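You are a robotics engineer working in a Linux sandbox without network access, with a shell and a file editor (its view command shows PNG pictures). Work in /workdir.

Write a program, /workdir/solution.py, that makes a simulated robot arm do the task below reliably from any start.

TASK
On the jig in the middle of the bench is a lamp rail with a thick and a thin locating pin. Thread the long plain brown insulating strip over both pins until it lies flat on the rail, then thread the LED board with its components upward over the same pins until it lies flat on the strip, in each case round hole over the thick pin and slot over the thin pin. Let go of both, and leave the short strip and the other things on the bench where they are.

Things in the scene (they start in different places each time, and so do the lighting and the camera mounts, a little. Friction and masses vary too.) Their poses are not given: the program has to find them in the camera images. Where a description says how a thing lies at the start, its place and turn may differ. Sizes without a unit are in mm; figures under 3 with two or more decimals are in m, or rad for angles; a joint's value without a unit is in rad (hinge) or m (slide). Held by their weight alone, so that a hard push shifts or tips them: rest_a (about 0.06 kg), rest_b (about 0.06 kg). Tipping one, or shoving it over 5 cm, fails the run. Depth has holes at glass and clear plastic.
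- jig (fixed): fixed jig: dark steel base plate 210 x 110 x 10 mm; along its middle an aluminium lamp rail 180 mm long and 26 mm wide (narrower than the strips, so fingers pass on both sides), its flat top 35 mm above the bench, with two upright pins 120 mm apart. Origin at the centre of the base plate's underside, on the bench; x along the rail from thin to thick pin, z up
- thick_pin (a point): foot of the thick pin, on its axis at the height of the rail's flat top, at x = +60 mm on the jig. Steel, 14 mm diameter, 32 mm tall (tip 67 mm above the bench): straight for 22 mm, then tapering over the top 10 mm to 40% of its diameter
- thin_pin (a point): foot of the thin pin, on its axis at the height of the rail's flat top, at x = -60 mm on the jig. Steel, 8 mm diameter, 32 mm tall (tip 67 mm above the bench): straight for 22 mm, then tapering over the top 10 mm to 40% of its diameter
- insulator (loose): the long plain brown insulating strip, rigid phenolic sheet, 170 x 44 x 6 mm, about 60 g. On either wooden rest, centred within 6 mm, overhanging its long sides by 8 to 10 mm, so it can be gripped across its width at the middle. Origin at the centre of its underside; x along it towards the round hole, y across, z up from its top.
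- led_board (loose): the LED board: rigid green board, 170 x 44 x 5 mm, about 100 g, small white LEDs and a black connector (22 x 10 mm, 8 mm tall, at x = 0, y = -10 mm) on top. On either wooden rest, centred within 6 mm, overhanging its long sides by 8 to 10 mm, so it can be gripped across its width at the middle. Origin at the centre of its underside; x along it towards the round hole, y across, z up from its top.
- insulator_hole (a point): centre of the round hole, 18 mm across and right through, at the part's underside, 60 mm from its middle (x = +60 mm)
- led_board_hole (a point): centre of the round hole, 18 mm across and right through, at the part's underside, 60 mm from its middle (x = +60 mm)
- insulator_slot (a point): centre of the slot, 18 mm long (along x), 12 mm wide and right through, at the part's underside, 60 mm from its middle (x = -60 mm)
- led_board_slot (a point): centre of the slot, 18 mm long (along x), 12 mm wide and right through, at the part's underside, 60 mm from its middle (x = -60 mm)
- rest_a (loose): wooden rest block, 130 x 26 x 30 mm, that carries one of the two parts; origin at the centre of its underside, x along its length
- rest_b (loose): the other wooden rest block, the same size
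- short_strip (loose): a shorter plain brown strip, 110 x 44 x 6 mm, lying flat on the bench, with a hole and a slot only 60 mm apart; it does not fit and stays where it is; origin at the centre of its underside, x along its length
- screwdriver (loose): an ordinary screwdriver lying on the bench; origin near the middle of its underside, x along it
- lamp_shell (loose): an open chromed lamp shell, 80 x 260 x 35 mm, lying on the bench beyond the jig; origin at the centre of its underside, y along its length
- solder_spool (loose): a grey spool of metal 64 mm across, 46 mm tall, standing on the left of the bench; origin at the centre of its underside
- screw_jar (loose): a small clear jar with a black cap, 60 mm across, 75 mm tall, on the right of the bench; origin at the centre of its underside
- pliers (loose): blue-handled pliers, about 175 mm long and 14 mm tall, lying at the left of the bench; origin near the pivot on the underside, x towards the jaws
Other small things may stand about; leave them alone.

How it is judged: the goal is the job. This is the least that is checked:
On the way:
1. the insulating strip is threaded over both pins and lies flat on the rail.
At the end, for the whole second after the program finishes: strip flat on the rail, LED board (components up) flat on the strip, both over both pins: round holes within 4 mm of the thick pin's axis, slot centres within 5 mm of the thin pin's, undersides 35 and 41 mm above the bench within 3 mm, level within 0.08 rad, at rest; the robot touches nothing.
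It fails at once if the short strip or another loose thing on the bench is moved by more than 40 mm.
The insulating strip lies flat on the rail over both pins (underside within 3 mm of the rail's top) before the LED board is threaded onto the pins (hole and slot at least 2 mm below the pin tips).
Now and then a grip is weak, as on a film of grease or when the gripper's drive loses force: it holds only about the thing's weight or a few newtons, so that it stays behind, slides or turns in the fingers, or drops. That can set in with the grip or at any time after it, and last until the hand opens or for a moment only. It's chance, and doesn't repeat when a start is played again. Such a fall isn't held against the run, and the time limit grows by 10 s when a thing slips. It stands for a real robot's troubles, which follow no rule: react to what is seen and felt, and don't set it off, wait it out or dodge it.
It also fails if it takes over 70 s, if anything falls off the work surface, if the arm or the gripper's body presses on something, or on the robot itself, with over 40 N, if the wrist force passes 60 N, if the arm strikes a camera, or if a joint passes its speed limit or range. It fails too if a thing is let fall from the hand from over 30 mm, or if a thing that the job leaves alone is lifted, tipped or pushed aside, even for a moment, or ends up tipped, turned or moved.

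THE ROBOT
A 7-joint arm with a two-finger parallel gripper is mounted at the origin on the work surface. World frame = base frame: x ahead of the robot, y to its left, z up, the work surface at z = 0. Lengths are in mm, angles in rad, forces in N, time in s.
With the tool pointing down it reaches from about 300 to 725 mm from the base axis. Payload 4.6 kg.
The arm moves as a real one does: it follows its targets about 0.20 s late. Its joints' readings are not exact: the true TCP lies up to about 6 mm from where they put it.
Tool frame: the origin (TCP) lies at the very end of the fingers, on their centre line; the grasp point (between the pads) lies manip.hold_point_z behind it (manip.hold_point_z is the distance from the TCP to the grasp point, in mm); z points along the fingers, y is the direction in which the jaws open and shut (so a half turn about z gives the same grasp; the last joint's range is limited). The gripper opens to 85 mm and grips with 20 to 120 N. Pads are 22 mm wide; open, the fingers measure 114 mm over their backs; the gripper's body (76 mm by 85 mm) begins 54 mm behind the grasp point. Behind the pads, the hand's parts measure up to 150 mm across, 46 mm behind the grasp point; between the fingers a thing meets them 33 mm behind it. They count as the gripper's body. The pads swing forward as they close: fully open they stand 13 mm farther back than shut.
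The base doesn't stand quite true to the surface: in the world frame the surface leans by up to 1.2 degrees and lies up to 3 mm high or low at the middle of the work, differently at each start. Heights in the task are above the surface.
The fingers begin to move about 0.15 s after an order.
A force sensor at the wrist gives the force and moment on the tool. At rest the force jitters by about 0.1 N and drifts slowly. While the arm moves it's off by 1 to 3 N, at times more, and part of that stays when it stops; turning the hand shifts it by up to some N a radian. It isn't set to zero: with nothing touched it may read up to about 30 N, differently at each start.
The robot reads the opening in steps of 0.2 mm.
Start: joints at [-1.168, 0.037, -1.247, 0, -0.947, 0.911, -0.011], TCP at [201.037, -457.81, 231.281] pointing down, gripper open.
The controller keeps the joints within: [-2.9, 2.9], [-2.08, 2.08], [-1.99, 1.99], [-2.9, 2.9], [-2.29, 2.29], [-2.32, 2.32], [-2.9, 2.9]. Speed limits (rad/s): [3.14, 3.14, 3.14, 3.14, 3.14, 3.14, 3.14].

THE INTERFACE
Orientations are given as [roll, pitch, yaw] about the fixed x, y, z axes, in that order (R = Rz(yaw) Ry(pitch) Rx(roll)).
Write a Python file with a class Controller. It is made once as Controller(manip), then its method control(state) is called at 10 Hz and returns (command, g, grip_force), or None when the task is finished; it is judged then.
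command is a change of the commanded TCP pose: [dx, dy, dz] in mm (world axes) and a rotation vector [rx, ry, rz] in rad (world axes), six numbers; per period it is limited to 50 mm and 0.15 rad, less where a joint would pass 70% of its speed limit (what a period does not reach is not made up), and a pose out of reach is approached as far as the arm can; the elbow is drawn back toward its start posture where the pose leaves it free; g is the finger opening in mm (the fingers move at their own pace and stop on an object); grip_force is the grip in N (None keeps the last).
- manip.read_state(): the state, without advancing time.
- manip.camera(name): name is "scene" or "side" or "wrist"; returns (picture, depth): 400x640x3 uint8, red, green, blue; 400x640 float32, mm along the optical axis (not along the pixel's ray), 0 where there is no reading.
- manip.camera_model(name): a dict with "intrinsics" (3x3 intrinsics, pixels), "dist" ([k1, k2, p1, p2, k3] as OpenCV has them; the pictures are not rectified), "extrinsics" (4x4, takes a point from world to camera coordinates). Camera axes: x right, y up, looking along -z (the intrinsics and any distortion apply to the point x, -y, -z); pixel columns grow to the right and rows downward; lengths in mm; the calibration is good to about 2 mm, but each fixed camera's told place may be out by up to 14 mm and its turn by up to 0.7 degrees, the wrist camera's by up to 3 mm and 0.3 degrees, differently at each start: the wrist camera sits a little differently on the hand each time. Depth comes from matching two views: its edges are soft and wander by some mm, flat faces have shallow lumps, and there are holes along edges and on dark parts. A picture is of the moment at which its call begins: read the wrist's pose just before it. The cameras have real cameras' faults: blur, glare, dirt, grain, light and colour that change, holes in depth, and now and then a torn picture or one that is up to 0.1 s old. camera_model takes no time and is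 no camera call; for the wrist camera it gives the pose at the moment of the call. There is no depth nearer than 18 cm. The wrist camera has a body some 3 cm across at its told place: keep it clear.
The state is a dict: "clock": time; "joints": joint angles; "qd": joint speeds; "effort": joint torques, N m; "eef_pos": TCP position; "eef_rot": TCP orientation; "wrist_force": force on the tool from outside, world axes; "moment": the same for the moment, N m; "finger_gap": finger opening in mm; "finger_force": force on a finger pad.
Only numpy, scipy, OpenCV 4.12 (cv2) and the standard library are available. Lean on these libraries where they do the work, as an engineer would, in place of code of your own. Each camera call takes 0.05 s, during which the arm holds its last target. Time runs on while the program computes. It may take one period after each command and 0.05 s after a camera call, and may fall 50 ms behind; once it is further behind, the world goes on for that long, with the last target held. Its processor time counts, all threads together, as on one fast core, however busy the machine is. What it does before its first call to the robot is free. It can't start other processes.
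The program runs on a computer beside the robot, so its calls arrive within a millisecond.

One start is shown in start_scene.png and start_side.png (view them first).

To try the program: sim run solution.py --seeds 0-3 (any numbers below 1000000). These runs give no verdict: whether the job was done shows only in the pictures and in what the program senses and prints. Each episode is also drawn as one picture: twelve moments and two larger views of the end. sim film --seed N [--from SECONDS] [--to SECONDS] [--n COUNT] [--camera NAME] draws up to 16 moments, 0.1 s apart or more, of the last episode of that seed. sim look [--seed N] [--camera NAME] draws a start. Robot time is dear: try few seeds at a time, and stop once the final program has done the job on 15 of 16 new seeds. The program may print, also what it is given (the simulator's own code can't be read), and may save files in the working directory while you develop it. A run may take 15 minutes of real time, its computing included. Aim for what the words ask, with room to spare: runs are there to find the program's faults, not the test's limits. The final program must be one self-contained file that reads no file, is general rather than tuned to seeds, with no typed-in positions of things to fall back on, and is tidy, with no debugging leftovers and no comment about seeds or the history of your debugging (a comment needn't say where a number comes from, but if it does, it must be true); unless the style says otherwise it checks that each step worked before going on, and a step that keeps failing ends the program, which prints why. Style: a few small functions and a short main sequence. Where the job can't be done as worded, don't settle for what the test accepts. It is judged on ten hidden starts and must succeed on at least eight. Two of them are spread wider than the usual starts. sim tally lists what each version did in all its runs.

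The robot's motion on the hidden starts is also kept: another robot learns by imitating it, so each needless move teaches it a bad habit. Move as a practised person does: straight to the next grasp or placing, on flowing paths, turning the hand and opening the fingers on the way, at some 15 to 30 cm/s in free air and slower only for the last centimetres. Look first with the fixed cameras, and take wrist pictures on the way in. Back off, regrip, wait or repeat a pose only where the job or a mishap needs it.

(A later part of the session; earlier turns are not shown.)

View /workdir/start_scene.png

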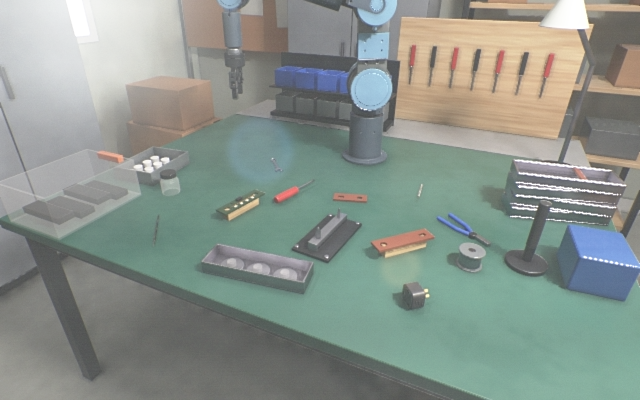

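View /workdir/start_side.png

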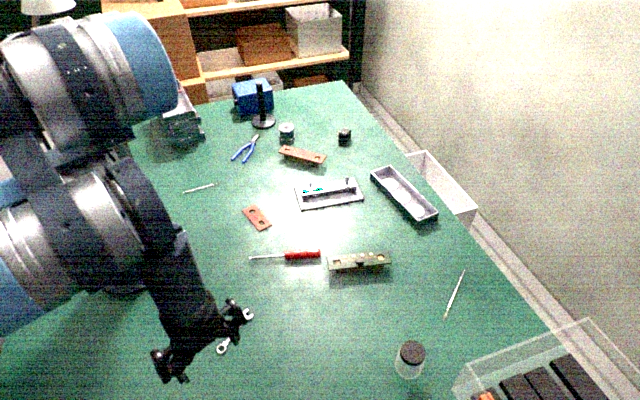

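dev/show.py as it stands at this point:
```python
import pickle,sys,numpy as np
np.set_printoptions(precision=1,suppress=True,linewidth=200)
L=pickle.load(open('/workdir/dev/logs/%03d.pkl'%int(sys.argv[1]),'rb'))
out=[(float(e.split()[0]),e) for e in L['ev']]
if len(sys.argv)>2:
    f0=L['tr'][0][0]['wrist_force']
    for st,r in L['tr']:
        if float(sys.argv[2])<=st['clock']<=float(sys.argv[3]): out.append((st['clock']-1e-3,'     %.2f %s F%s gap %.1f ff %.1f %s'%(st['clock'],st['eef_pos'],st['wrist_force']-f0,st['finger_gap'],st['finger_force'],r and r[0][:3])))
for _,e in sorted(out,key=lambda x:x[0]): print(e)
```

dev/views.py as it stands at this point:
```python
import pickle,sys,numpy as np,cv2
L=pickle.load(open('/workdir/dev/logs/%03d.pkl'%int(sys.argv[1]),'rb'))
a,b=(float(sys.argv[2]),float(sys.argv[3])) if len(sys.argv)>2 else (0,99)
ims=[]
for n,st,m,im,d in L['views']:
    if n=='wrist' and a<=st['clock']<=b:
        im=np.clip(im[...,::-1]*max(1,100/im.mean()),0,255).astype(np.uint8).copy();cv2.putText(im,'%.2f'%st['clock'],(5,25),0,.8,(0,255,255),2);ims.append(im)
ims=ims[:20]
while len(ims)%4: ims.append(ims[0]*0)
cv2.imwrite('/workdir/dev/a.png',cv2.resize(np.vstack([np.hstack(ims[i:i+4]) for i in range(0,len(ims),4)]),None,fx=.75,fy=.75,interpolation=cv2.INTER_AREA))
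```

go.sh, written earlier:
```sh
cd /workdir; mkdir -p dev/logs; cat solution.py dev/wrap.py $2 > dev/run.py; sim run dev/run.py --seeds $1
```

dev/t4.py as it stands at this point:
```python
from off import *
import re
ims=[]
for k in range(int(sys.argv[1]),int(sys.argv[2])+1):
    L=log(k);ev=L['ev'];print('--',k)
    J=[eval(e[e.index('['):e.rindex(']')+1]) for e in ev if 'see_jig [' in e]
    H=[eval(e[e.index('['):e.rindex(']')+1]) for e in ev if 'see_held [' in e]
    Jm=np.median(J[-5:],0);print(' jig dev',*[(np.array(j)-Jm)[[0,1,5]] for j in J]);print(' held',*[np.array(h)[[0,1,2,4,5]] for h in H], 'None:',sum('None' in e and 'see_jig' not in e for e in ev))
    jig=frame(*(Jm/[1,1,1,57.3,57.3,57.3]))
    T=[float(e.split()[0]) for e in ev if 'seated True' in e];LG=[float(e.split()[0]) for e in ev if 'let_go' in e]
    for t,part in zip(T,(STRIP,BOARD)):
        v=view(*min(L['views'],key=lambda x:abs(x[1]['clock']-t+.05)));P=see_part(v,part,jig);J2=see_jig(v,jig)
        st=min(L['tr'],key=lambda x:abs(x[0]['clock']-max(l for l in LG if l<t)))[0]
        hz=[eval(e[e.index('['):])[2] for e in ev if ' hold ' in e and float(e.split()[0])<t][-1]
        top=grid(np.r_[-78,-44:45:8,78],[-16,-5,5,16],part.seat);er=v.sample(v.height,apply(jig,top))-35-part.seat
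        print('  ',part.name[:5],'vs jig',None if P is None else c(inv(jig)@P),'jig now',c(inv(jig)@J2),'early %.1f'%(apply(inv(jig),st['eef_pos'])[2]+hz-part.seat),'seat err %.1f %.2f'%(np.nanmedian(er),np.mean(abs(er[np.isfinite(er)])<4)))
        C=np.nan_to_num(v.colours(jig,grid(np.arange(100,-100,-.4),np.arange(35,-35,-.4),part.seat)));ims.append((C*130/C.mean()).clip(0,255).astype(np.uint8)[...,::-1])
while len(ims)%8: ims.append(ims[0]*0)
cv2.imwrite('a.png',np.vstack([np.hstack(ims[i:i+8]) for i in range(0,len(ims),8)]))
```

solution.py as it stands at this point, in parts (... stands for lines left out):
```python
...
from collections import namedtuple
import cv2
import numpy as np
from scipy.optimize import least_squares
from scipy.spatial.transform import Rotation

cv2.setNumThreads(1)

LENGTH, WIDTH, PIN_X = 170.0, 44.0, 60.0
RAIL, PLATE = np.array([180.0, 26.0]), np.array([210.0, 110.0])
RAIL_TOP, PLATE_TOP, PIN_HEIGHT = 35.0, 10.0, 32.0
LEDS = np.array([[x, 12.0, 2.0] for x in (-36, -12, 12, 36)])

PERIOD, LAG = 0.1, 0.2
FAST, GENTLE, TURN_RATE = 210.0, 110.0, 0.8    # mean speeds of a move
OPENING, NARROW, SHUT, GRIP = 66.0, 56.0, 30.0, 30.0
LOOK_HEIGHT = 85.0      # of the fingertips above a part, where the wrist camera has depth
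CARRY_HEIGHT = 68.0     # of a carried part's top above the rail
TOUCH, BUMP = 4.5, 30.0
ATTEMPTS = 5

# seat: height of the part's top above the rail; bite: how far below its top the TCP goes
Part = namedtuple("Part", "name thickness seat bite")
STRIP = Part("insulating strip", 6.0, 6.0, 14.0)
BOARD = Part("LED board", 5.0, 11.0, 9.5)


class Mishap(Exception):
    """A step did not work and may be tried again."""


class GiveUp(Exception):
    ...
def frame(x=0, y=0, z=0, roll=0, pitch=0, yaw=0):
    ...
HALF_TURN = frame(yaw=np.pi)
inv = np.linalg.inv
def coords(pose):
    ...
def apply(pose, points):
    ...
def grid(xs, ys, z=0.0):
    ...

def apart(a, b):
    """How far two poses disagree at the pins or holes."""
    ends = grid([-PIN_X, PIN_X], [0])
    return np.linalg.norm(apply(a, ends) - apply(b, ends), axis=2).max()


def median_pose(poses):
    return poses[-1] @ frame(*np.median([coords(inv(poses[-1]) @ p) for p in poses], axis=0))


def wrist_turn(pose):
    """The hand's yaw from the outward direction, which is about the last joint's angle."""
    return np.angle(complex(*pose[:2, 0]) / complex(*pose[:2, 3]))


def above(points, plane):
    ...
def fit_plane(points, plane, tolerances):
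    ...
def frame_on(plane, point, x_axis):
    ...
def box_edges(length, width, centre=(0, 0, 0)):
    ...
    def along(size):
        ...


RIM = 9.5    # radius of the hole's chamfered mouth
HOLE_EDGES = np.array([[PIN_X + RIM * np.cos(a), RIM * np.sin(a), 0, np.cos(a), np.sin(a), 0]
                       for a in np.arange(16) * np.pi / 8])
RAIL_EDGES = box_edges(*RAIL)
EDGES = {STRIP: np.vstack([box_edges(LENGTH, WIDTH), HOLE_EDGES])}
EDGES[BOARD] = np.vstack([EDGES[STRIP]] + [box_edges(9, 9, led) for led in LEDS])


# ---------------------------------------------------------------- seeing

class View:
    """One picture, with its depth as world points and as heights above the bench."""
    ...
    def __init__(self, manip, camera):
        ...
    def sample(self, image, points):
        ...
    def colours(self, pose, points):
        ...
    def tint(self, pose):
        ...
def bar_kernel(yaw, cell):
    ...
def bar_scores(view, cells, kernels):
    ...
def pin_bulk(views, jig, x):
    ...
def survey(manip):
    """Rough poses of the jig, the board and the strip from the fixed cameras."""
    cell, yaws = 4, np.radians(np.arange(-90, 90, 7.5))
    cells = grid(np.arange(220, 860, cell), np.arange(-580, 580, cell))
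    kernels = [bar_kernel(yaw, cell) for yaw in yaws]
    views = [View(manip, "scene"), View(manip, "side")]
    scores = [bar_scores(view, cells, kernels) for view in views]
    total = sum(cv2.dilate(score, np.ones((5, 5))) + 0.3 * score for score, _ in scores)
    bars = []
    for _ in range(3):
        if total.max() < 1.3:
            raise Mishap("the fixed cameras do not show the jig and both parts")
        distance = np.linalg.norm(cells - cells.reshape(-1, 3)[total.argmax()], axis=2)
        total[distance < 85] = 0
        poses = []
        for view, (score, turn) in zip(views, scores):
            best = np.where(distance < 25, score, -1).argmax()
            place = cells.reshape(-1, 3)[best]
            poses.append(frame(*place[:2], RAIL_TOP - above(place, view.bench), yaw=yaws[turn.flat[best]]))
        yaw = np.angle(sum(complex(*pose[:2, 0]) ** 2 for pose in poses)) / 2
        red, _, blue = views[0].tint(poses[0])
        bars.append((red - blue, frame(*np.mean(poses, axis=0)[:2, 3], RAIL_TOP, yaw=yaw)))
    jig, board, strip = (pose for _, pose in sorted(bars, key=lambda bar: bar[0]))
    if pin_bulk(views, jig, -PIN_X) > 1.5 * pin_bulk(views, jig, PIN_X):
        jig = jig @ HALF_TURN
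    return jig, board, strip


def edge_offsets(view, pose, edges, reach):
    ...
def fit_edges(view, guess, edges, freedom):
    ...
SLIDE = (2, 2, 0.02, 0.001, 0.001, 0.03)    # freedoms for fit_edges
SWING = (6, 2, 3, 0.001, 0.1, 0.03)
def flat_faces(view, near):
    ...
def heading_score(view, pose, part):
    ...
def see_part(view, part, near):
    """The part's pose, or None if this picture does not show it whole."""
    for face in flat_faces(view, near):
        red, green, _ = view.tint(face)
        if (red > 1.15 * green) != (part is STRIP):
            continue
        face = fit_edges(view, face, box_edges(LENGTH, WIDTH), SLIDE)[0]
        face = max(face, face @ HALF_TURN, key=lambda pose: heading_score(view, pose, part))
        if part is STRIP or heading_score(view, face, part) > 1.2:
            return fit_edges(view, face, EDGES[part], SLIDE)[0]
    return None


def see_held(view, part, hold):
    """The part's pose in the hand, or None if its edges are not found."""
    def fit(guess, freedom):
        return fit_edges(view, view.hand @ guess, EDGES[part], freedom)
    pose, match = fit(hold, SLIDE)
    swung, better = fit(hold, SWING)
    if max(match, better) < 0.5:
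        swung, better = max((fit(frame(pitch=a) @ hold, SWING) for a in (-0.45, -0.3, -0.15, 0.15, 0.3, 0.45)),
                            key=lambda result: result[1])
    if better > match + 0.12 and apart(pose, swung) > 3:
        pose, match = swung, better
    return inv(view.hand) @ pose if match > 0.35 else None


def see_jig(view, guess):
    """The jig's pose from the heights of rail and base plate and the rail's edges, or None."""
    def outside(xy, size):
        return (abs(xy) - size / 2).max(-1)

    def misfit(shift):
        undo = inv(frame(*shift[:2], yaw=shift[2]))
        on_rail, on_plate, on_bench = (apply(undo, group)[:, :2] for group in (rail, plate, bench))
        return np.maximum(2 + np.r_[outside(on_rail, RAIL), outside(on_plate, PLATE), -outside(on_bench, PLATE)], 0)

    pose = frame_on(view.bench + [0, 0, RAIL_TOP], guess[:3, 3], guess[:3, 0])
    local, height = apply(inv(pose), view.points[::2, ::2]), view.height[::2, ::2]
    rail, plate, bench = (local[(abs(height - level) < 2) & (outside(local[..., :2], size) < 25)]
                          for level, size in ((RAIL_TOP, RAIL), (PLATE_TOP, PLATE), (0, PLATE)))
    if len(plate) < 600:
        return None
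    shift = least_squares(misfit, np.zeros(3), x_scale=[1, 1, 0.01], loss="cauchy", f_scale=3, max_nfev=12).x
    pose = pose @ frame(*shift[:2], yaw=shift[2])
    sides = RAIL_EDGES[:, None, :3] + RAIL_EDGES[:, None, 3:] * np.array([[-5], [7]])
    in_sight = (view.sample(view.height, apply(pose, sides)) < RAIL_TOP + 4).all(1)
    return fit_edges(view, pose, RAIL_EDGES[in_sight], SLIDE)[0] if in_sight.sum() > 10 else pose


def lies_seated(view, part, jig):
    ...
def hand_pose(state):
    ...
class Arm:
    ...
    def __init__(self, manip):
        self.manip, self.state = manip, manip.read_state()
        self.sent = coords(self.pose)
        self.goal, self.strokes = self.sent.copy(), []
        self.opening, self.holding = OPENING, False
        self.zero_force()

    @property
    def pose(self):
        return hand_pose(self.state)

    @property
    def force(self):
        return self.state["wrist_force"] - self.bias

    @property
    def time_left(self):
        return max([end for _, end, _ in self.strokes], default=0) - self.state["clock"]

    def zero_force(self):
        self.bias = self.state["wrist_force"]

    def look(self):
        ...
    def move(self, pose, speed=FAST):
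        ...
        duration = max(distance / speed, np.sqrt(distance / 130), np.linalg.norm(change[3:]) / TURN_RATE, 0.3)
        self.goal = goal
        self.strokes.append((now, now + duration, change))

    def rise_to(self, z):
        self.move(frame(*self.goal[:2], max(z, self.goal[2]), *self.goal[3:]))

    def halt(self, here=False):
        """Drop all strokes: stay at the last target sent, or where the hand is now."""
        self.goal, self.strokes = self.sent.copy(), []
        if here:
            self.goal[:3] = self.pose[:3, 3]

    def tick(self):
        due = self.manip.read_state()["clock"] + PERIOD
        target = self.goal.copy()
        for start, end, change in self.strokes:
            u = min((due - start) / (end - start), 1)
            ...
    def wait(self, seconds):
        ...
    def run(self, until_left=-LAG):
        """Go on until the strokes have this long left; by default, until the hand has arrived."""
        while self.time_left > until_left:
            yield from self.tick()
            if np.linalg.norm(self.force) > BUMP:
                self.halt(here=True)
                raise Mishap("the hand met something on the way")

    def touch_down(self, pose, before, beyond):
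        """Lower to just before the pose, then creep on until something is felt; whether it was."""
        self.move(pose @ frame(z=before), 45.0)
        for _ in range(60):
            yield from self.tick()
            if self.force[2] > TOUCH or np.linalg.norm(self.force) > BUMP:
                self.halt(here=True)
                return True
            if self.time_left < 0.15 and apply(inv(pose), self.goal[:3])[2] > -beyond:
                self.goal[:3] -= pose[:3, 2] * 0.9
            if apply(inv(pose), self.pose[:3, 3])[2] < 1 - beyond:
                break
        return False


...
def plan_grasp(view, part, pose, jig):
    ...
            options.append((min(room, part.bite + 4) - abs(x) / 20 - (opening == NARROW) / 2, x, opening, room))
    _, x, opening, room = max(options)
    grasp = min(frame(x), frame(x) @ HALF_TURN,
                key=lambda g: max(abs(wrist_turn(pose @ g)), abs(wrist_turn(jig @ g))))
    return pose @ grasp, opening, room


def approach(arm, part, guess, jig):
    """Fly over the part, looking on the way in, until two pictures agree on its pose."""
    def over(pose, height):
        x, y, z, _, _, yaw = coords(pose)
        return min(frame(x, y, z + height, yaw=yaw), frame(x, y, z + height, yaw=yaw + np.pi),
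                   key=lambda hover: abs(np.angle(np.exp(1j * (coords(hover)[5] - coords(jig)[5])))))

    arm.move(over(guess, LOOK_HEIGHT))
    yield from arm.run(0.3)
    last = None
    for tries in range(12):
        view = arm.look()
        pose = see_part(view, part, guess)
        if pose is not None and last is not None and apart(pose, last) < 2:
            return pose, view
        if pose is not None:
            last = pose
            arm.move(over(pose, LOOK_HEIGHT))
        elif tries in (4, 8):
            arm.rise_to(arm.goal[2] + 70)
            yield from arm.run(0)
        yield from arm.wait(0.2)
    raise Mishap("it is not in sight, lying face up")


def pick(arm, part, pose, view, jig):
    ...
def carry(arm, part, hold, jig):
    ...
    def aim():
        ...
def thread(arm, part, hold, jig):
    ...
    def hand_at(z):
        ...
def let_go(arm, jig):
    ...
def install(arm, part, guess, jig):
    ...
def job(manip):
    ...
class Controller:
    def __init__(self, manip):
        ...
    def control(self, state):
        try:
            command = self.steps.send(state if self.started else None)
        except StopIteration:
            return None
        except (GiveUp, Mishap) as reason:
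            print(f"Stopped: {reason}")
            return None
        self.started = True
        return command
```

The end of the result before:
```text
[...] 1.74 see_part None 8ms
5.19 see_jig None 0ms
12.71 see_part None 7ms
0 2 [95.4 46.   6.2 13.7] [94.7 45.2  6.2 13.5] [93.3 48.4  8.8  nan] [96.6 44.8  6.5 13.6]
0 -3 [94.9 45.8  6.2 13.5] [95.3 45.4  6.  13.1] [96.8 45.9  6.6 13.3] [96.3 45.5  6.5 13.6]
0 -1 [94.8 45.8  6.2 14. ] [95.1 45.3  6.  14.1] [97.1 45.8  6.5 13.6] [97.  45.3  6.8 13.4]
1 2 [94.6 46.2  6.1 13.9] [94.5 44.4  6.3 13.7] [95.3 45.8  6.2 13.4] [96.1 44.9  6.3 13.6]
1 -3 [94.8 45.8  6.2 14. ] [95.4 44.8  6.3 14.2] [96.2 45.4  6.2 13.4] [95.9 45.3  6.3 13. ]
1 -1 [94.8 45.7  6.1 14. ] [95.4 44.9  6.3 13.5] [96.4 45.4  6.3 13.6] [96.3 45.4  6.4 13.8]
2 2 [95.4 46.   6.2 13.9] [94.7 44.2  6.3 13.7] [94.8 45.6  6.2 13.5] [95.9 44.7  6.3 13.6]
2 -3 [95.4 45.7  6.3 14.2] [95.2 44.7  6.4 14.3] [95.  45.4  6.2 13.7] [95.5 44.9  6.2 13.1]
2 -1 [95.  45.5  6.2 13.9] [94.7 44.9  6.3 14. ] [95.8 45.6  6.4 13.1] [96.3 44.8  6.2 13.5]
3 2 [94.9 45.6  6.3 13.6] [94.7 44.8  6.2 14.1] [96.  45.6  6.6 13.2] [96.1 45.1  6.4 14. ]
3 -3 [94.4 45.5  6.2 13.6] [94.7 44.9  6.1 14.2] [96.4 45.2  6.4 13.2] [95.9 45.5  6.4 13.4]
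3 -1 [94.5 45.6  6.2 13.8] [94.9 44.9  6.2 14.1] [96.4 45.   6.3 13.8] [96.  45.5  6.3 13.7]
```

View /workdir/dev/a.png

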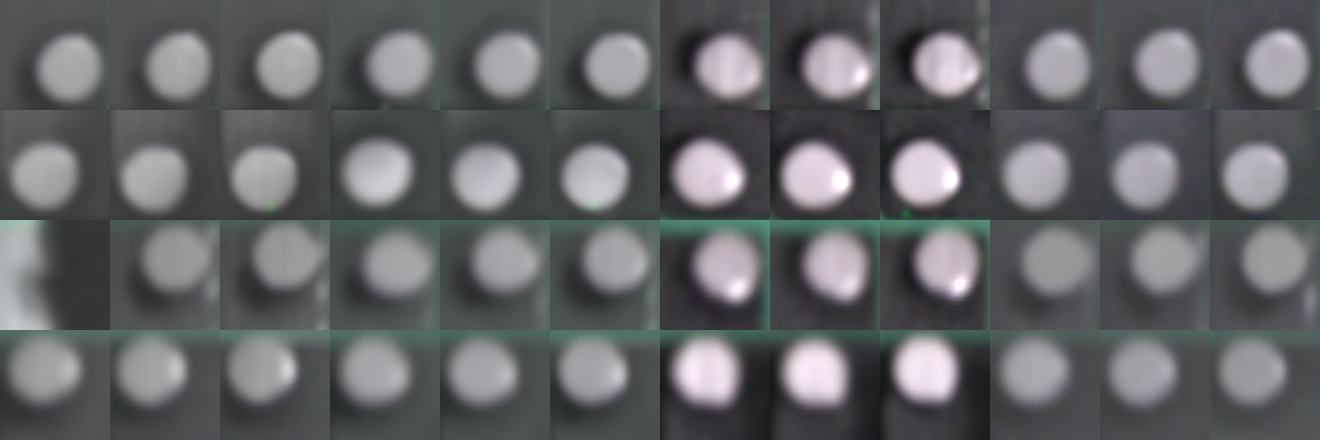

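```bash
cd /workdir; python3 - <<'E'
s=open('solution.py').read()
def rep(a,b):
    global s
    assert s.count(a)==1,a
    s=s.replace(a,b)
a=s.index('RIM = 9.5');b=s.index('EDGES[BOARD]')
s=s[:a]+'''def circle_edges(radius, centre):
    turn = np.arange(16) * np.pi / 8
    normals = np.c_[np.cos(turn), np.sin(turn), np.zeros(16)]
    return np.c_[centre + radius * normals, normals]


JIG_EDGES = np.vstack([box_edges(*RAIL)] + [circle_edges(6, screw) for screw in SCREWS])
OUTLINE = box_edges(LENGTH, WIDTH)
EDGES = {STRIP: np.vstack([OUTLINE, circle_edges(9.5, [PIN_X, 0, 0])])}    # the hole's mouth is chamfered
'''+s[b:]
rep("LEDS = np.array([[x, 12.0, 2.0] for x in (-36, -12, 12, 36)])","""LEDS = np.array([[x, 12, 2] for x in (-36, -12, 12, 36)])                # on the board
SCREWS = np.array([[x, y, -21] for x in (-95, 95) for y in (-45, 45)])    # heads on the jig's base plate""")
rep("face, box_edges(LENGTH, WIDTH), SLIDE","face, OUTLINE, SLIDE")
rep("apart(pose, swung) > 3","apart(pose, swung) > 7")
rep("from the heights of rail and base plate and the rail's edges, or None","from the heights of rail and base plate and the edges in sight, or None")
rep('''    sides = RAIL_EDGES[:, None, :3] + RAIL_EDGES[:, None, 3:] * np.array([[-5], [7]])
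    in_sight = (view.sample(view.height, apply(pose, sides)) < RAIL_TOP + 4).all(1)
    return fit_edges(view, pose, RAIL_EDGES[in_sight], SLIDE)[0] if in_sight.sum() > 10 else pose
''','''    sides = JIG_EDGES[:, None, :3] + JIG_EDGES[:, None, 3:] * np.array([[-4], [6]])
    edges = JIG_EDGES[(view.sample(view.height, apply(pose, sides)) < RAIL_TOP + sides[..., 2] + 4).all(1)]
    if len(edges) < 20:
        return None
    pose, match = fit_edges(view, pose, edges, SLIDE)
    return pose if match > 0.4 else None


class Jig:
    """The best estimate so far of the jig's pose."""

    def __init__(self, guess):
        self.pose, self.sightings = guess, []

    def observe(self, view):
        seen = see_jig(view, self.pose)
        if seen is not None:
            self.sightings = self.sightings[-3:] + [seen]
            self.pose = seen @ frame(*np.median([coords(inv(seen) @ s) for s in self.sightings], axis=0))

    @property
    def known(self):
        return sum(apart(self.pose, seen) < 1.2 for seen in self.sightings) >= 2
''')
a=s.index('def median_pose');b=s.index('def wrist_turn');s=s[:a]+s[b:]
rep('11.0, 9.5)','11.0, 10.5)')
rep('''        self.bias = self.state["wrist_force"]
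''','''        self.bias, self.moment_bias = self.state["wrist_force"], self.state["moment"]
''')
rep('''    def touch_down(self''','''    def give_way(self):
        """Drift and turn a little with a sideways push, so that the pins can guide a part."""
        push = np.linalg.norm(self.force[:2])
        if push > TOUCH:
            lever = 1000 * (self.state["moment"] - self.moment_bias)[2] / push
            self.goal[:2] += 0.4 * self.force[:2] / push
            self.goal[5] += 0.4 * np.clip(lever / PIN_X, -1, 1) / PIN_X

    def touch_down(self''')
a=s.index('def approach(');b=s.index('class Controller')
s=s[:a]+'''def approach(arm, part, guess):
    """Fly over the part, looking on the way in, until two pictures agree; its pose and the picture."""
    def over(pose):
        x, y, z, _, _, yaw = coords(pose if pose[:3, 0] @ guess[:3, 0] > 0 else pose @ HALF_TURN)
        return frame(x, y, z + LOOK_HEIGHT, yaw=yaw)

    arm.move(over(guess))
    yield from arm.run(0.3)
    last, misses = None, 0
    for _ in range(14):
        view = arm.look()
        pose = see_part(view, part, guess)
        if pose is None:
            misses += 1
            if misses in (3, 6):
                arm.move(frame(*arm.goal) @ frame(x=-15, z=60))
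                yield from arm.run(0.2)
        elif last is not None and apart(pose, last) < 2:
            return pose, view
        else:
            last = pose
            arm.move(over(pose))
        yield from arm.wait(0.2)
    raise Mishap("it is not in sight, lying face up")


def pick(arm, part, pose, view, jig):
    """Grip the part across its width; its pose in the hand."""
    hand, opening, room = plan_grasp(view, part, pose, jig.pose)
    free = room > part.bite + 3
    arm.opening = opening if free else NARROW
    if apart(hand @ frame(z=LOOK_HEIGHT), frame(*arm.sent)) > 20:
        arm.move(hand @ frame(z=60))
        yield from arm.run(0.2)
    arm.move(hand @ frame(z=-part.bite if free else 8), GENTLE)
    yield from arm.run(-0.1)
    if not free and (yield from arm.touch_down(hand @ frame(z=-min(room + 4, part.bite)), 4, 4)):
        arm.move(frame(*arm.goal) @ frame(z=3))    # the pads swing forward as they close
        yield from arm.run(0)
    arm.opening = SHUT
    for _ in range(10):
        gap = arm.state["finger_gap"]
        yield from arm.tick()
        if abs(gap - WIDTH) < 3 and abs(gap - arm.state["finger_gap"]) < 0.5:
            arm.holding = True
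            return inv(arm.pose) @ pose
    raise Mishap("the fingers did not close on it")


def carry(arm, part, hold, jig):
    """Bring the part over the pins, looking at it and the jig on the way; its pose in the hand."""
    def aim():
        arm.move(jig.pose @ frame(z=CARRY_HEIGHT) @ inv(hold))

    arm.rise_to(jig.pose[2, 3] + CARRY_HEIGHT - hold[2, 3])
    yield from arm.run(0.3)
    aim()
    yield from arm.run(0.3 if jig.known else 0.8)
    for _ in range(12):
        view = arm.look()
        jig.observe(view)
        held = see_held(view, part, hold)
        steady = held is not None and apart(held, hold) < 1.5
        hold = hold if held is None else held
        aim()
        if steady and jig.known and apart(frame(*arm.goal), frame(*arm.sent)) < 12:
            return hold
        yield from arm.wait(0.2)
    raise Mishap("the part in the hand and the jig are not seen steadily")


def thread(arm, part, hold, jig):
    """Lower the part over the pins until it rests."""
    seat = jig.pose @ frame(z=part.seat) @ inv(hold)
    arm.move(frame(z=PIN_HEIGHT + part.thickness + 4 - part.seat) @ seat, GENTLE)
    yield from arm.run(0.1)
    yield from arm.touch_down(seat, part.feel, 4)
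    if arm.pose[2, 3] > seat[2, 3] + 10:
        raise Mishap("it caught on the pins")


def put_back(arm, hand):
    """Set a badly held part down where it was taken."""
    arm.rise_to(hand[2, 3] + CARRY_HEIGHT)
    yield from arm.run(0.2)
    arm.move(frame(z=CARRY_HEIGHT) @ hand)
    yield from arm.run(0.2)
    yield from arm.touch_down(hand, 10, 4)


def let_go(arm, jig):
    """Open the fingers and rise clear of the pins; a picture of what is left below."""
    arm.holding, arm.opening = False, OPENING
    yield from arm.wait(0.3)
    arm.rise_to(jig.pose[2, 3] + LOOK_HEIGHT)
    while arm.time_left > 0.05:
        yield from arm.tick()
    return arm.look()


def install(arm, part, pose, jig):
    """Take the part from about this pose and seat it on the jig, starting over after a mishap."""
    for attempt in range(ATTEMPTS):
        try:
            if not arm.holding:
                pose, view = yield from approach(arm, part, pose)
                if attempt and lies_seated(view, part, jig.pose):
                    return
                hold = yield from pick(arm, part, pose, view, jig)
                taken, gripped_in = arm.pose, attempt
            if attempt < gripped_in + 2:
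                hold = yield from carry(arm, part, hold, jig)
                yield from thread(arm, part, hold, jig)
            else:
                yield from put_back(arm, taken)
        except Mishap as mishap:
            print(f"{part.name}: {mishap}")
            arm.halt()
            if arm.holding:
                continue
        pose = frame(*arm.pose[:2, 3], RAIL_TOP, yaw=arm.goal[5])
        view = yield from let_go(arm, jig)
        jig.observe(view)
        if lies_seated(view, part, jig.pose):
            return
    raise GiveUp(f"the {part.name} is not on the pins after {ATTEMPTS} attempts")


def job(manip):
    arm = Arm(manip)
    rail, board, strip = survey(manip)
    jig = Jig(rail)
    yield from install(arm, STRIP, strip, jig)
    yield from install(arm, BOARD, board, jig)
    yield from arm.wait(0.3)


'''+s[b:]
rep('''# seat: height of the part's top above the rail; bite: how far below its top the TCP goes
Part = namedtuple("Part", "name thickness seat bite")''','''# seat: height of the part's top above the rail; bite: how far below its top the TCP goes;
# feel: how far above its seat it slows down (the fingertips may meet the strip under the board)
Part = namedtuple("Part", "name thickness seat bite feel")''')
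rep("6.0, 14.0)","6.0, 14.0, 2.0)");rep("11.0, 10.5)","11.0, 10.5, 5.0)")
rep("ATTEMPTS = 5","ATTEMPTS = 6")
rep('''    def halt(self, here=False):
        """Drop all strokes: stay at the last target sent, or where the hand is now."""
        self.goal, self.strokes = self.sent.copy(), []
        if here:
            self.goal[:3] = self.pose[:3, 3]
''','''    def halt(self):
        """Drop all strokes and stay where the hand is now."""
        self.goal, self.strokes = np.r_[self.pose[:3, 3], self.sent[3:]], []
''')
rep('''                self.halt(here=True)
                raise''','''                raise''')
a=s.index('        self.move(pose @ frame(z=before), 45.0)');b=s.index('# ------',a)
s=s[:a]+'''        self.zero_force()
        self.move(pose @ frame(z=before), 45.0)
        for _ in range(60):
            yield from self.tick()
            if self.force[2] > TOUCH + np.linalg.norm(self.force[:2]) / 2 or np.linalg.norm(self.force) > BUMP:
                self.halt()
                return True
            self.give_way()
            if self.time_left < 0.15 and apply(inv(pose), self.goal[:3])[2] > -beyond:
                self.goal[:3] -= 0.9 * pose[:3, 2]
            if apply(inv(pose), self.pose[:3, 3])[2] < 1.2 - beyond:
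                break
        return False


'''+s[b:]
rep('''raise Mishap("the fixed cameras''','''raise GiveUp("the fixed cameras''')
rep("except (GiveUp, Mishap) as","except GiveUp as")
open('solution.py','w').write(s)
E
cat > dev/f_drop.py <<'E'

# ---- dev fault: open the fingers once, DELAY s into the carry of each part
_C2=Controller
class Controller(_C2):
    def control(s,st):
        r=super().control(st)
        if r is None: return r
        if not hasattr(s,'done'): s.done={};s.rng=np.random.default_rng(int(abs(st['wrist_force'][0])*1000));s.delay=s.rng.uniform(LO,HI,2)
        ok=sum('seated True' in e for e in LOG['ev'])
        t=[float(e.split()[0]) for e in LOG['ev'] if '>> carry' in e or 'seated True' in e]
        last=[e for e in LOG['ev'] if '>> carry' in e or 'seated True' in e]
        if last and 'carry' in last[-1] and ok<2 and ok not in s.done and st['clock']>t[-1]+s.delay[ok]:
            s.done[ok]=st['clock'];_ev('FAULT')
        if any(0<=st['clock']-x<.25 for x in s.done.values()): r=(r[0],50,r[2])
        return r
E
(echo "LO,HI=0.2,2.4"; cat dev/f_drop.py) > dev/f.py; bash dev/go.sh 10-13 dev/f.py
```

```text
seed 10: stopped at 8.77 s: the force at the wrist passed 60 N (8.77 s, 0.09 s of it while the program computed)
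  peaks (forces smoothed over 0.04 s; joint_speed as a share of its limit): {'wrist_N': 60.41, 'joint_speed': 0.46}
  printed:
    insulating strip: it slipped out of the fingers
seed 11: ran (46.8 s, 0.1 s of it while the program computed)
  peaks (forces smoothed over 0.04 s; joint_speed as a share of its limit): {'wrist_N': 34.68, 'joint_speed': 0.31}
  printed:
    insulating strip: it slipped out of the fingers
    LED board: it slipped out of the fingers
    LED board: the hand met something on the way
    LED board: the hand met something on the way
    LED board: the hand met something on the way
    LED board: the hand met something on the way
    log 11 ['7.55 lies_seated False 0ms', '7.95 lies_seated False 0ms', '15.70 lies_seated True 0ms', '21.15 lies_seated False 0ms', '21.55 lies_seated False 0ms', '25.30 lies_seated False 0ms', '25.70 lies_seated False 0ms', '29.35 lies_seated False 0ms', '29.75 lies_seated False 0ms', '33.40 lies_seated False 0ms', '33.80 lies_seated False 0ms', '37.45 lies_seated False 0ms', '37.85 lies_seated False 0ms', '45.20 lies_seated True 0ms']
seed 12: ran (22.35 s, 0.1 s of it while the program computed)
  peaks (forces smoothed over 0.04 s; joint_speed as a share of its limit): {'wrist_N': 18.2, 'joint_speed': 0.22}
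  printed:
    insulating strip: it slipped out of the fingers
    LED board: it slipped out of the fingers
    log 9 ['7.60 lies_seated True 0ms', '13.30 lies_seated False 0ms', '13.70 lies_seated False 0ms', '20.75 lies_seated True 0ms']
seed 13: ran (20.51 s, 0.11 s of it while the program computed)
  peaks (forces smoothed over 0.04 s; joint_speed as a share of its limit): {'wrist_N': 18.38, 'joint_speed': 0.19}
  printed:
    insulating strip: it slipped out of the fingers
    LED board: it slipped out of the fingers
    log 10 ['7.01 lies_seated True 0ms', '11.96 lies_seated False 0ms', '12.36 lies_seated False 0ms', '18.91 lies_seated True 0ms']
seed 10 drawn, picture: /workdir/pics/film_41_10.png
seed 11 drawn, picture: /workdir/pics/film_41_11.png
seed 12 drawn, picture: /workdir/pics/film_41_12.png
seed 13 drawn, picture: /workdir/pics/film_41_13.png
4 run
```

```bash
cd /workdir; sim film --seed 10 --from 5 --to 8.8 --n 12 --camera wrist; python3 dev/show.py 11 19 26| sed -n '/carry/,$p' | awk '$1>18 && $1<27'; python3 dev/views.py 11 21 43
```

View /workdir/pics/film_41_10.png

View /workdir/dev/a.png

```text
picture: /workdir/pics/part_0_10.png
18.70 hold [-0.3, 0.4, 9.7, 0.0, 0.1, 0.0]
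18.70 >> carry
     19.00 [ 487.6 -374.6   26.7] F[ 0.3 -0.1 -1.6] gap 43.5 ff 14.4 [ 0.  0. 14.]
     19.10 [ 487.9 -374.8   36.6] F[ 0.3  0.5 -1.5] gap 43.5 ff 14.4 [ 0.   0.  13.1]
     19.20 [ 488.2 -375.    48.8] F[-0.   0.5 -0.3] gap 43.5 ff 14.4 [ 0.4  3.7 10.1]
     19.30 [ 488.3 -375.    61.7] F[ 1.2  0.5 -0. ] gap 43.5 ff 14.4 [ 1.2 10.4  4.9]
     19.40 [ 488.6 -373.1   73.3] F[-0.3 -0.2 -0.7] gap 43.5 ff 14.4 [ 1.8 16.1  0.2]
     19.50 [ 489.6 -367.1   81.9] F[ 0.4 -0.5 -0.7] gap 43.5 ff 14.4 [ 2.3 20.7  0. ]
     19.60 [ 490.6 -355.6   86.5] F[ 0.3 -0.6 -0.6] gap 43.5 ff 14.4 [ 2.7 24.3  0. ]
     19.70 [ 492.6 -339.2   88.2] F[ 0.5 -0.6 -0.6] gap 43.5 ff 14.4 [ 3.  26.9  0. ]
     19.80 [ 495.  -318.5   88.9] F[ 1.5 -0.2 -1.7] gap 43.5 ff 14.4 [ 3.1 28.4  0. ]
19.80 FAULT
     19.90 [ 497.8 -294.5   89.1] F[ 0.4 -1.5 -1.2] gap 43.5 ff 14.4 [ 3.2 28.8  0. ]
     20.00 [ 501.  -268.    89.3] F[ 0.1  0.5 -0.6] gap 49.1 ff 0.0 [ 3.1 28.3  0. ]
     20.10 [ 504.2 -240.2   89.4] F[ 0.1 -1.  -1.1] gap 50.0 ff 0.0 [ 2.9 26.6  0. ]
     20.20 [ 507.3 -212.1   89.4] F[1.7 0.2 1. ] gap 50.0 ff 0.0 [ 2.6 24.   0. ]
     20.30 [ 510.3 -184.7   89.4] F[-0.1 -0.5  1.2] gap 44.2 ff 0.0 [ 2.2 20.3  0. ]
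     20.40 [ 513.  -159.    89.3] F[ 0.8 -0.8  1.2] gap 30.5 ff 0.0 [ -3.5 -42.7   1.4]
20.40 >> let_go
     20.50 [ 515.  -138.8   89.4] F[0.4 3.8 0.1] gap 30.0 ff 0.0 [0. 0. 0.]
     20.60 [ 514.6 -142.3   89.4] F[ 0.  -0.2 -0.2] gap 35.9 ff 0.0 [0. 0. 0.]
     20.70 [ 513.6 -152.2   89.5] F[ 0.1 -0.5 -0.2] gap 50.7 ff 0.0 [0.  0.  3.3]
     20.80 [ 513.  -156.9   89.7] F[ 0.2 -0.   0.2] gap 64.9 ff 0.0 [0.  0.  7.6]
     20.90 [ 512.9 -158.6   91.2] F[-0.3 -0.4 -0.2] gap 66.0 ff 0.0 [0.  0.  8.3]
     21.00 [ 513.3 -159.2   95.5] F[-0.  -0.2  0.2] gap 66.0 ff 0.0 [0.  0.  5.5]
     21.10 [ 513.2 -159.3  102.2] F[ 0.2  0.  -0.4] gap 66.0 ff 0.0 [0. 0. 2.]
21.15 see_jig [518.9, -87.5, 34.0, -0.5, -0.1, -32.1] 16ms
21.15 lies_seated False 0ms
21.15 >> approach
     21.25 [ 513.3 -159.5  110.9] F[0.7 0.4 0.3] gap 66.0 ff 0.0 [-0.3 -3.3  2.2]
21.30 see_part [505.1, -241.0, 0.7, -0.3, 0.0, -17.1] 15ms
     21.40 [ 513.1 -159.6  114.8] F[ 0.4  0.  -0. ] gap 66.0 ff 0.0 [-0.8 -8.7 -3.3]
     21.50 [ 513.  -161.2  116.8] F[0.6 0.1 0.2] gap 66.0 ff 0.0 [ -1.8 -19.5 -11.5]
21.55 see_part [505.2, -241.0, 0.7, -0.5, 0.1, -17.2] 13ms
21.55 lies_seated False 0ms
21.55 >> pick
21.55 plan_grasp ([505.2, -241.0, 0.7, -0.5, 0.1, -17.2], (66.0, np.float64(4.357870092021818))) 3ms
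     21.65 [ 511.7 -168.3  115.7] F[0.2 1.1 0.3] gap 66.0 ff 0.0 [ -1.3 -14.6 -13.7]
     21.75 [ 510.8 -178.8  110.5] F[-0.1  0.3  1. ] gap 60.1 ff 0.0 [ -1.3 -14.  -14.2]
     21.85 [ 510.4 -192.3  101. ] F[-0.4 -0.9  1.3] gap 56.1 ff 0.0 [ -1.1 -11.7 -10.3]
     21.95 [ 509.2 -206.1   88.7] F[-0.2  0.3  0.6] gap 56.1 ff 0.0 [-0.8 -7.7 -7.3]
     22.05 [ 507.8 -219.1   76.9] F[ 0.5  0.8 -0.7] gap 56.1 ff 0.0 [-0.2 -2.1 -9.7]
     22.15 [ 506.7 -229.4   67.1] F[ 0.4 -0.6  0.5] gap 56.1 ff 0.0 [ -0.   -0.1 -11.7]
     22.25 [ 506.2 -235.9   57.7] F[ 0.8 -0.7 -0. ] gap 56.1 ff 0.0 [ -0.   -0.1 -12.1]
     22.35 [ 505.9 -239.    46.9] F[ 0.3  0.3 -0.3] gap 56.1 ff 0.0 [ -0.   -0.1 -10. ]
     22.45 [ 505.6 -240.1   35.3] F[ 0.8 -0.1 -0.7] gap 56.1 ff 0.0 [-0.  -0.  -5.5]
     22.55 [ 505.4 -240.6   24.4] F[ 1.2 -0.1 -0.3] gap 56.1 ff 0.0 [-0.  -0.  -0.4]
     22.65 [ 505.2 -240.7   16.1] F[ 0.5 -0.6 -0.4] gap 56.1 ff 0.0 [0. 0. 0.]
     22.75 [ 505.2 -240.9   11.8] F[ 0.1 -0.2 -0.6] gap 56.1 ff 0.0 [-0.  -0.  -3.1]
     22.85 [ 505.3 -241.    10. ] F[ 0.9 -0.1  0.4] gap 56.1 ff 0.0 [-0.  -0.  -5.8]
     22.95 [ 505.4 -241.2    8. ] F[0.7 0.4 0.9] gap 56.1 ff 0.0 [-0.  -0.  -4.4]
     23.05 [ 505.4 -241.3    4.1] F[-0.3  0.2  0.2] gap 56.1 ff 0.0 [-0.  -0.  -0.9]
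     23.15 [ 505.3 -241.2   -0.3] F[0.5 0.1 0.3] gap 56.1 ff 0.0 [-0.  -0.  -0.9]
     23.25 [ 505.1 -241.2   -3.2] F[ 0.5 -0.1  0.2] gap 56.1 ff 0.0 [-0.  -0.  -0.9]
     23.35 [ 505.2 -241.2   -4.9] F[0.5 0.5 0.3] gap 56.1 ff 0.0 [-0.  -0.  -0.9]
     23.45 [ 505.2 -241.3   -6. ] F[0.6 0.2 0.3] gap 56.1 ff 0.0 [-0.  -0.  -0.9]
     23.55 [ 505.2 -241.3   -7. ] F[ 0.5  0.3 -0.1] gap 56.1 ff 0.0 [-0.  -0.  -0.9]
     23.65 [ 505.2 -241.3   -8. ] F[0.1 0.5 0.2] gap 56.1 ff 0.0 [-0.  -0.  -0.9]
     23.75 [ 505.2 -241.4   -8.9] F[0.5 0.3 0.2] gap 56.1 ff 0.0 [-0.  -0.  -0.9]
     23.85 [ 505.2 -241.3   -9.3] F[-3.8  3.6 19.8] gap 56.1 ff 9.9 [ 0.1 -0.2  3.3]
     23.95 [ 505.3 -241.4   -9.3] F[-6.9  5.6 29.1] gap 56.1 ff 14.5 [ 0.  -0.  -0.8]
23.95 >> let_go
     24.05 [ 505.3 -241.4   -9.3] F[-7.5  5.4 26.3] gap 56.1 ff 13.1 [0. 0. 0.]
     24.15 [ 505.2 -241.5   -9.4] F[0.2 0.2 0.3] gap 61.9 ff 0.0 [0. 0. 0.]
     24.25 [ 505.2 -241.5   -9.4] F[ 0.5 -0.1  0.2] gap 66.0 ff 0.0 [0.  0.  3.6]
     24.35 [ 505.2 -241.6   -9.5] F[ 0.5 -0.1 -0. ] gap 66.0 ff 0.0 [0.  0.  9.8]
     24.45 [ 505.3 -241.6   -8.1] F[ 0.4  0.6 -0. ] gap 66.0 ff 0.0 [ 0.   0.  14.4]
     24.55 [ 505.1 -241.6   -2. ] F[-0.2  0.3 -0.3] gap 66.0 ff 0.0 [ 0.   0.  17.4]
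     24.65 [ 505.3 -241.7    8.7] F[-0.6 -0.2 -0.5] gap 66.0 ff 0.0 [ 0.   0.  18.9]
     24.75 [ 505.5 -241.8   23.2] F[-0.7 -0.5  1. ] gap 66.0 ff 0.0 [ 0.   0.  18.7]
     24.85 [ 505.7 -241.9   40.2] F[-1. -1. -0.] gap 66.0 ff 0.0 [ 0.   0.  16.9]
     24.95 [ 505.8 -242.    58.1] F[-0.2 -0.4  0.2] gap 66.0 ff 0.0 [ 0.   0.  13.5]
     25.05 [ 505.8 -242.    75.6] F[ 0.   0.2 -0.3] gap 66.0 ff 0.0 [0.  0.  8.5]
     25.15 [ 505.8 -242.    91.1] F[ 0.5 -0.5  0.1] gap 66.0 ff 0.0 [0.  0.  2.2]
     25.25 [ 505.7 -242.   102.9] F[ 0.8 -0.6  0.6] gap 66.0 ff 0.0 [0.  0.  1.4]
25.30 see_jig [518.3, -87.4, 29.2, -0.4, -0.1, -32.2] 11ms
25.30 lies_seated False 0ms
25.30 >> approach
     25.40 [ 505.4 -241.8  111.7] F[-0.1 -0.5  0.1] gap 66.0 ff 0.0 [-0.   0.   0.2]
25.45 see_part [504.9, -241.0, 0.3, -0.4, -0.0, -17.4] 18ms
     25.55 [ 505.3 -241.5  114.9] F[-0.   0.   0.2] gap 66.0 ff 0.0 [-0.1  0.1 -7.8]
     25.65 [ 505.3 -241.5  115.4] F[0.2 0.  0.1] gap 66.0 ff 0.0 [ -0.1   0.2 -17.9]
25.70 see_part [504.9, -241.0, 0.3, -0.4, -0.0, -17.4] 15ms
25.70 lies_seated False 0ms
25.70 >> pick
25.70 plan_grasp ([504.9, -241.0, 0.3, -0.4, -0.0, -17.4], (66.0, np.float64(4.224977948752331))) 3ms
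     25.80 [ 505.1 -241.3  111.5] F[0.8 0.4 1.2] gap 66.0 ff 0.0 [ -0.1   0.2 -14.5]
     25.90 [ 505.5 -241.5  101.8] F[-0.2  0.   0.2] gap 60.1 ff 0.0 [-0.   0.2 -9.8]
     26.00 [ 505.1 -241.2   88.4] F[-0.5 -0.2 -0.1] gap 56.1 ff 0.0 [ 0.   0.1 -8.8]
```

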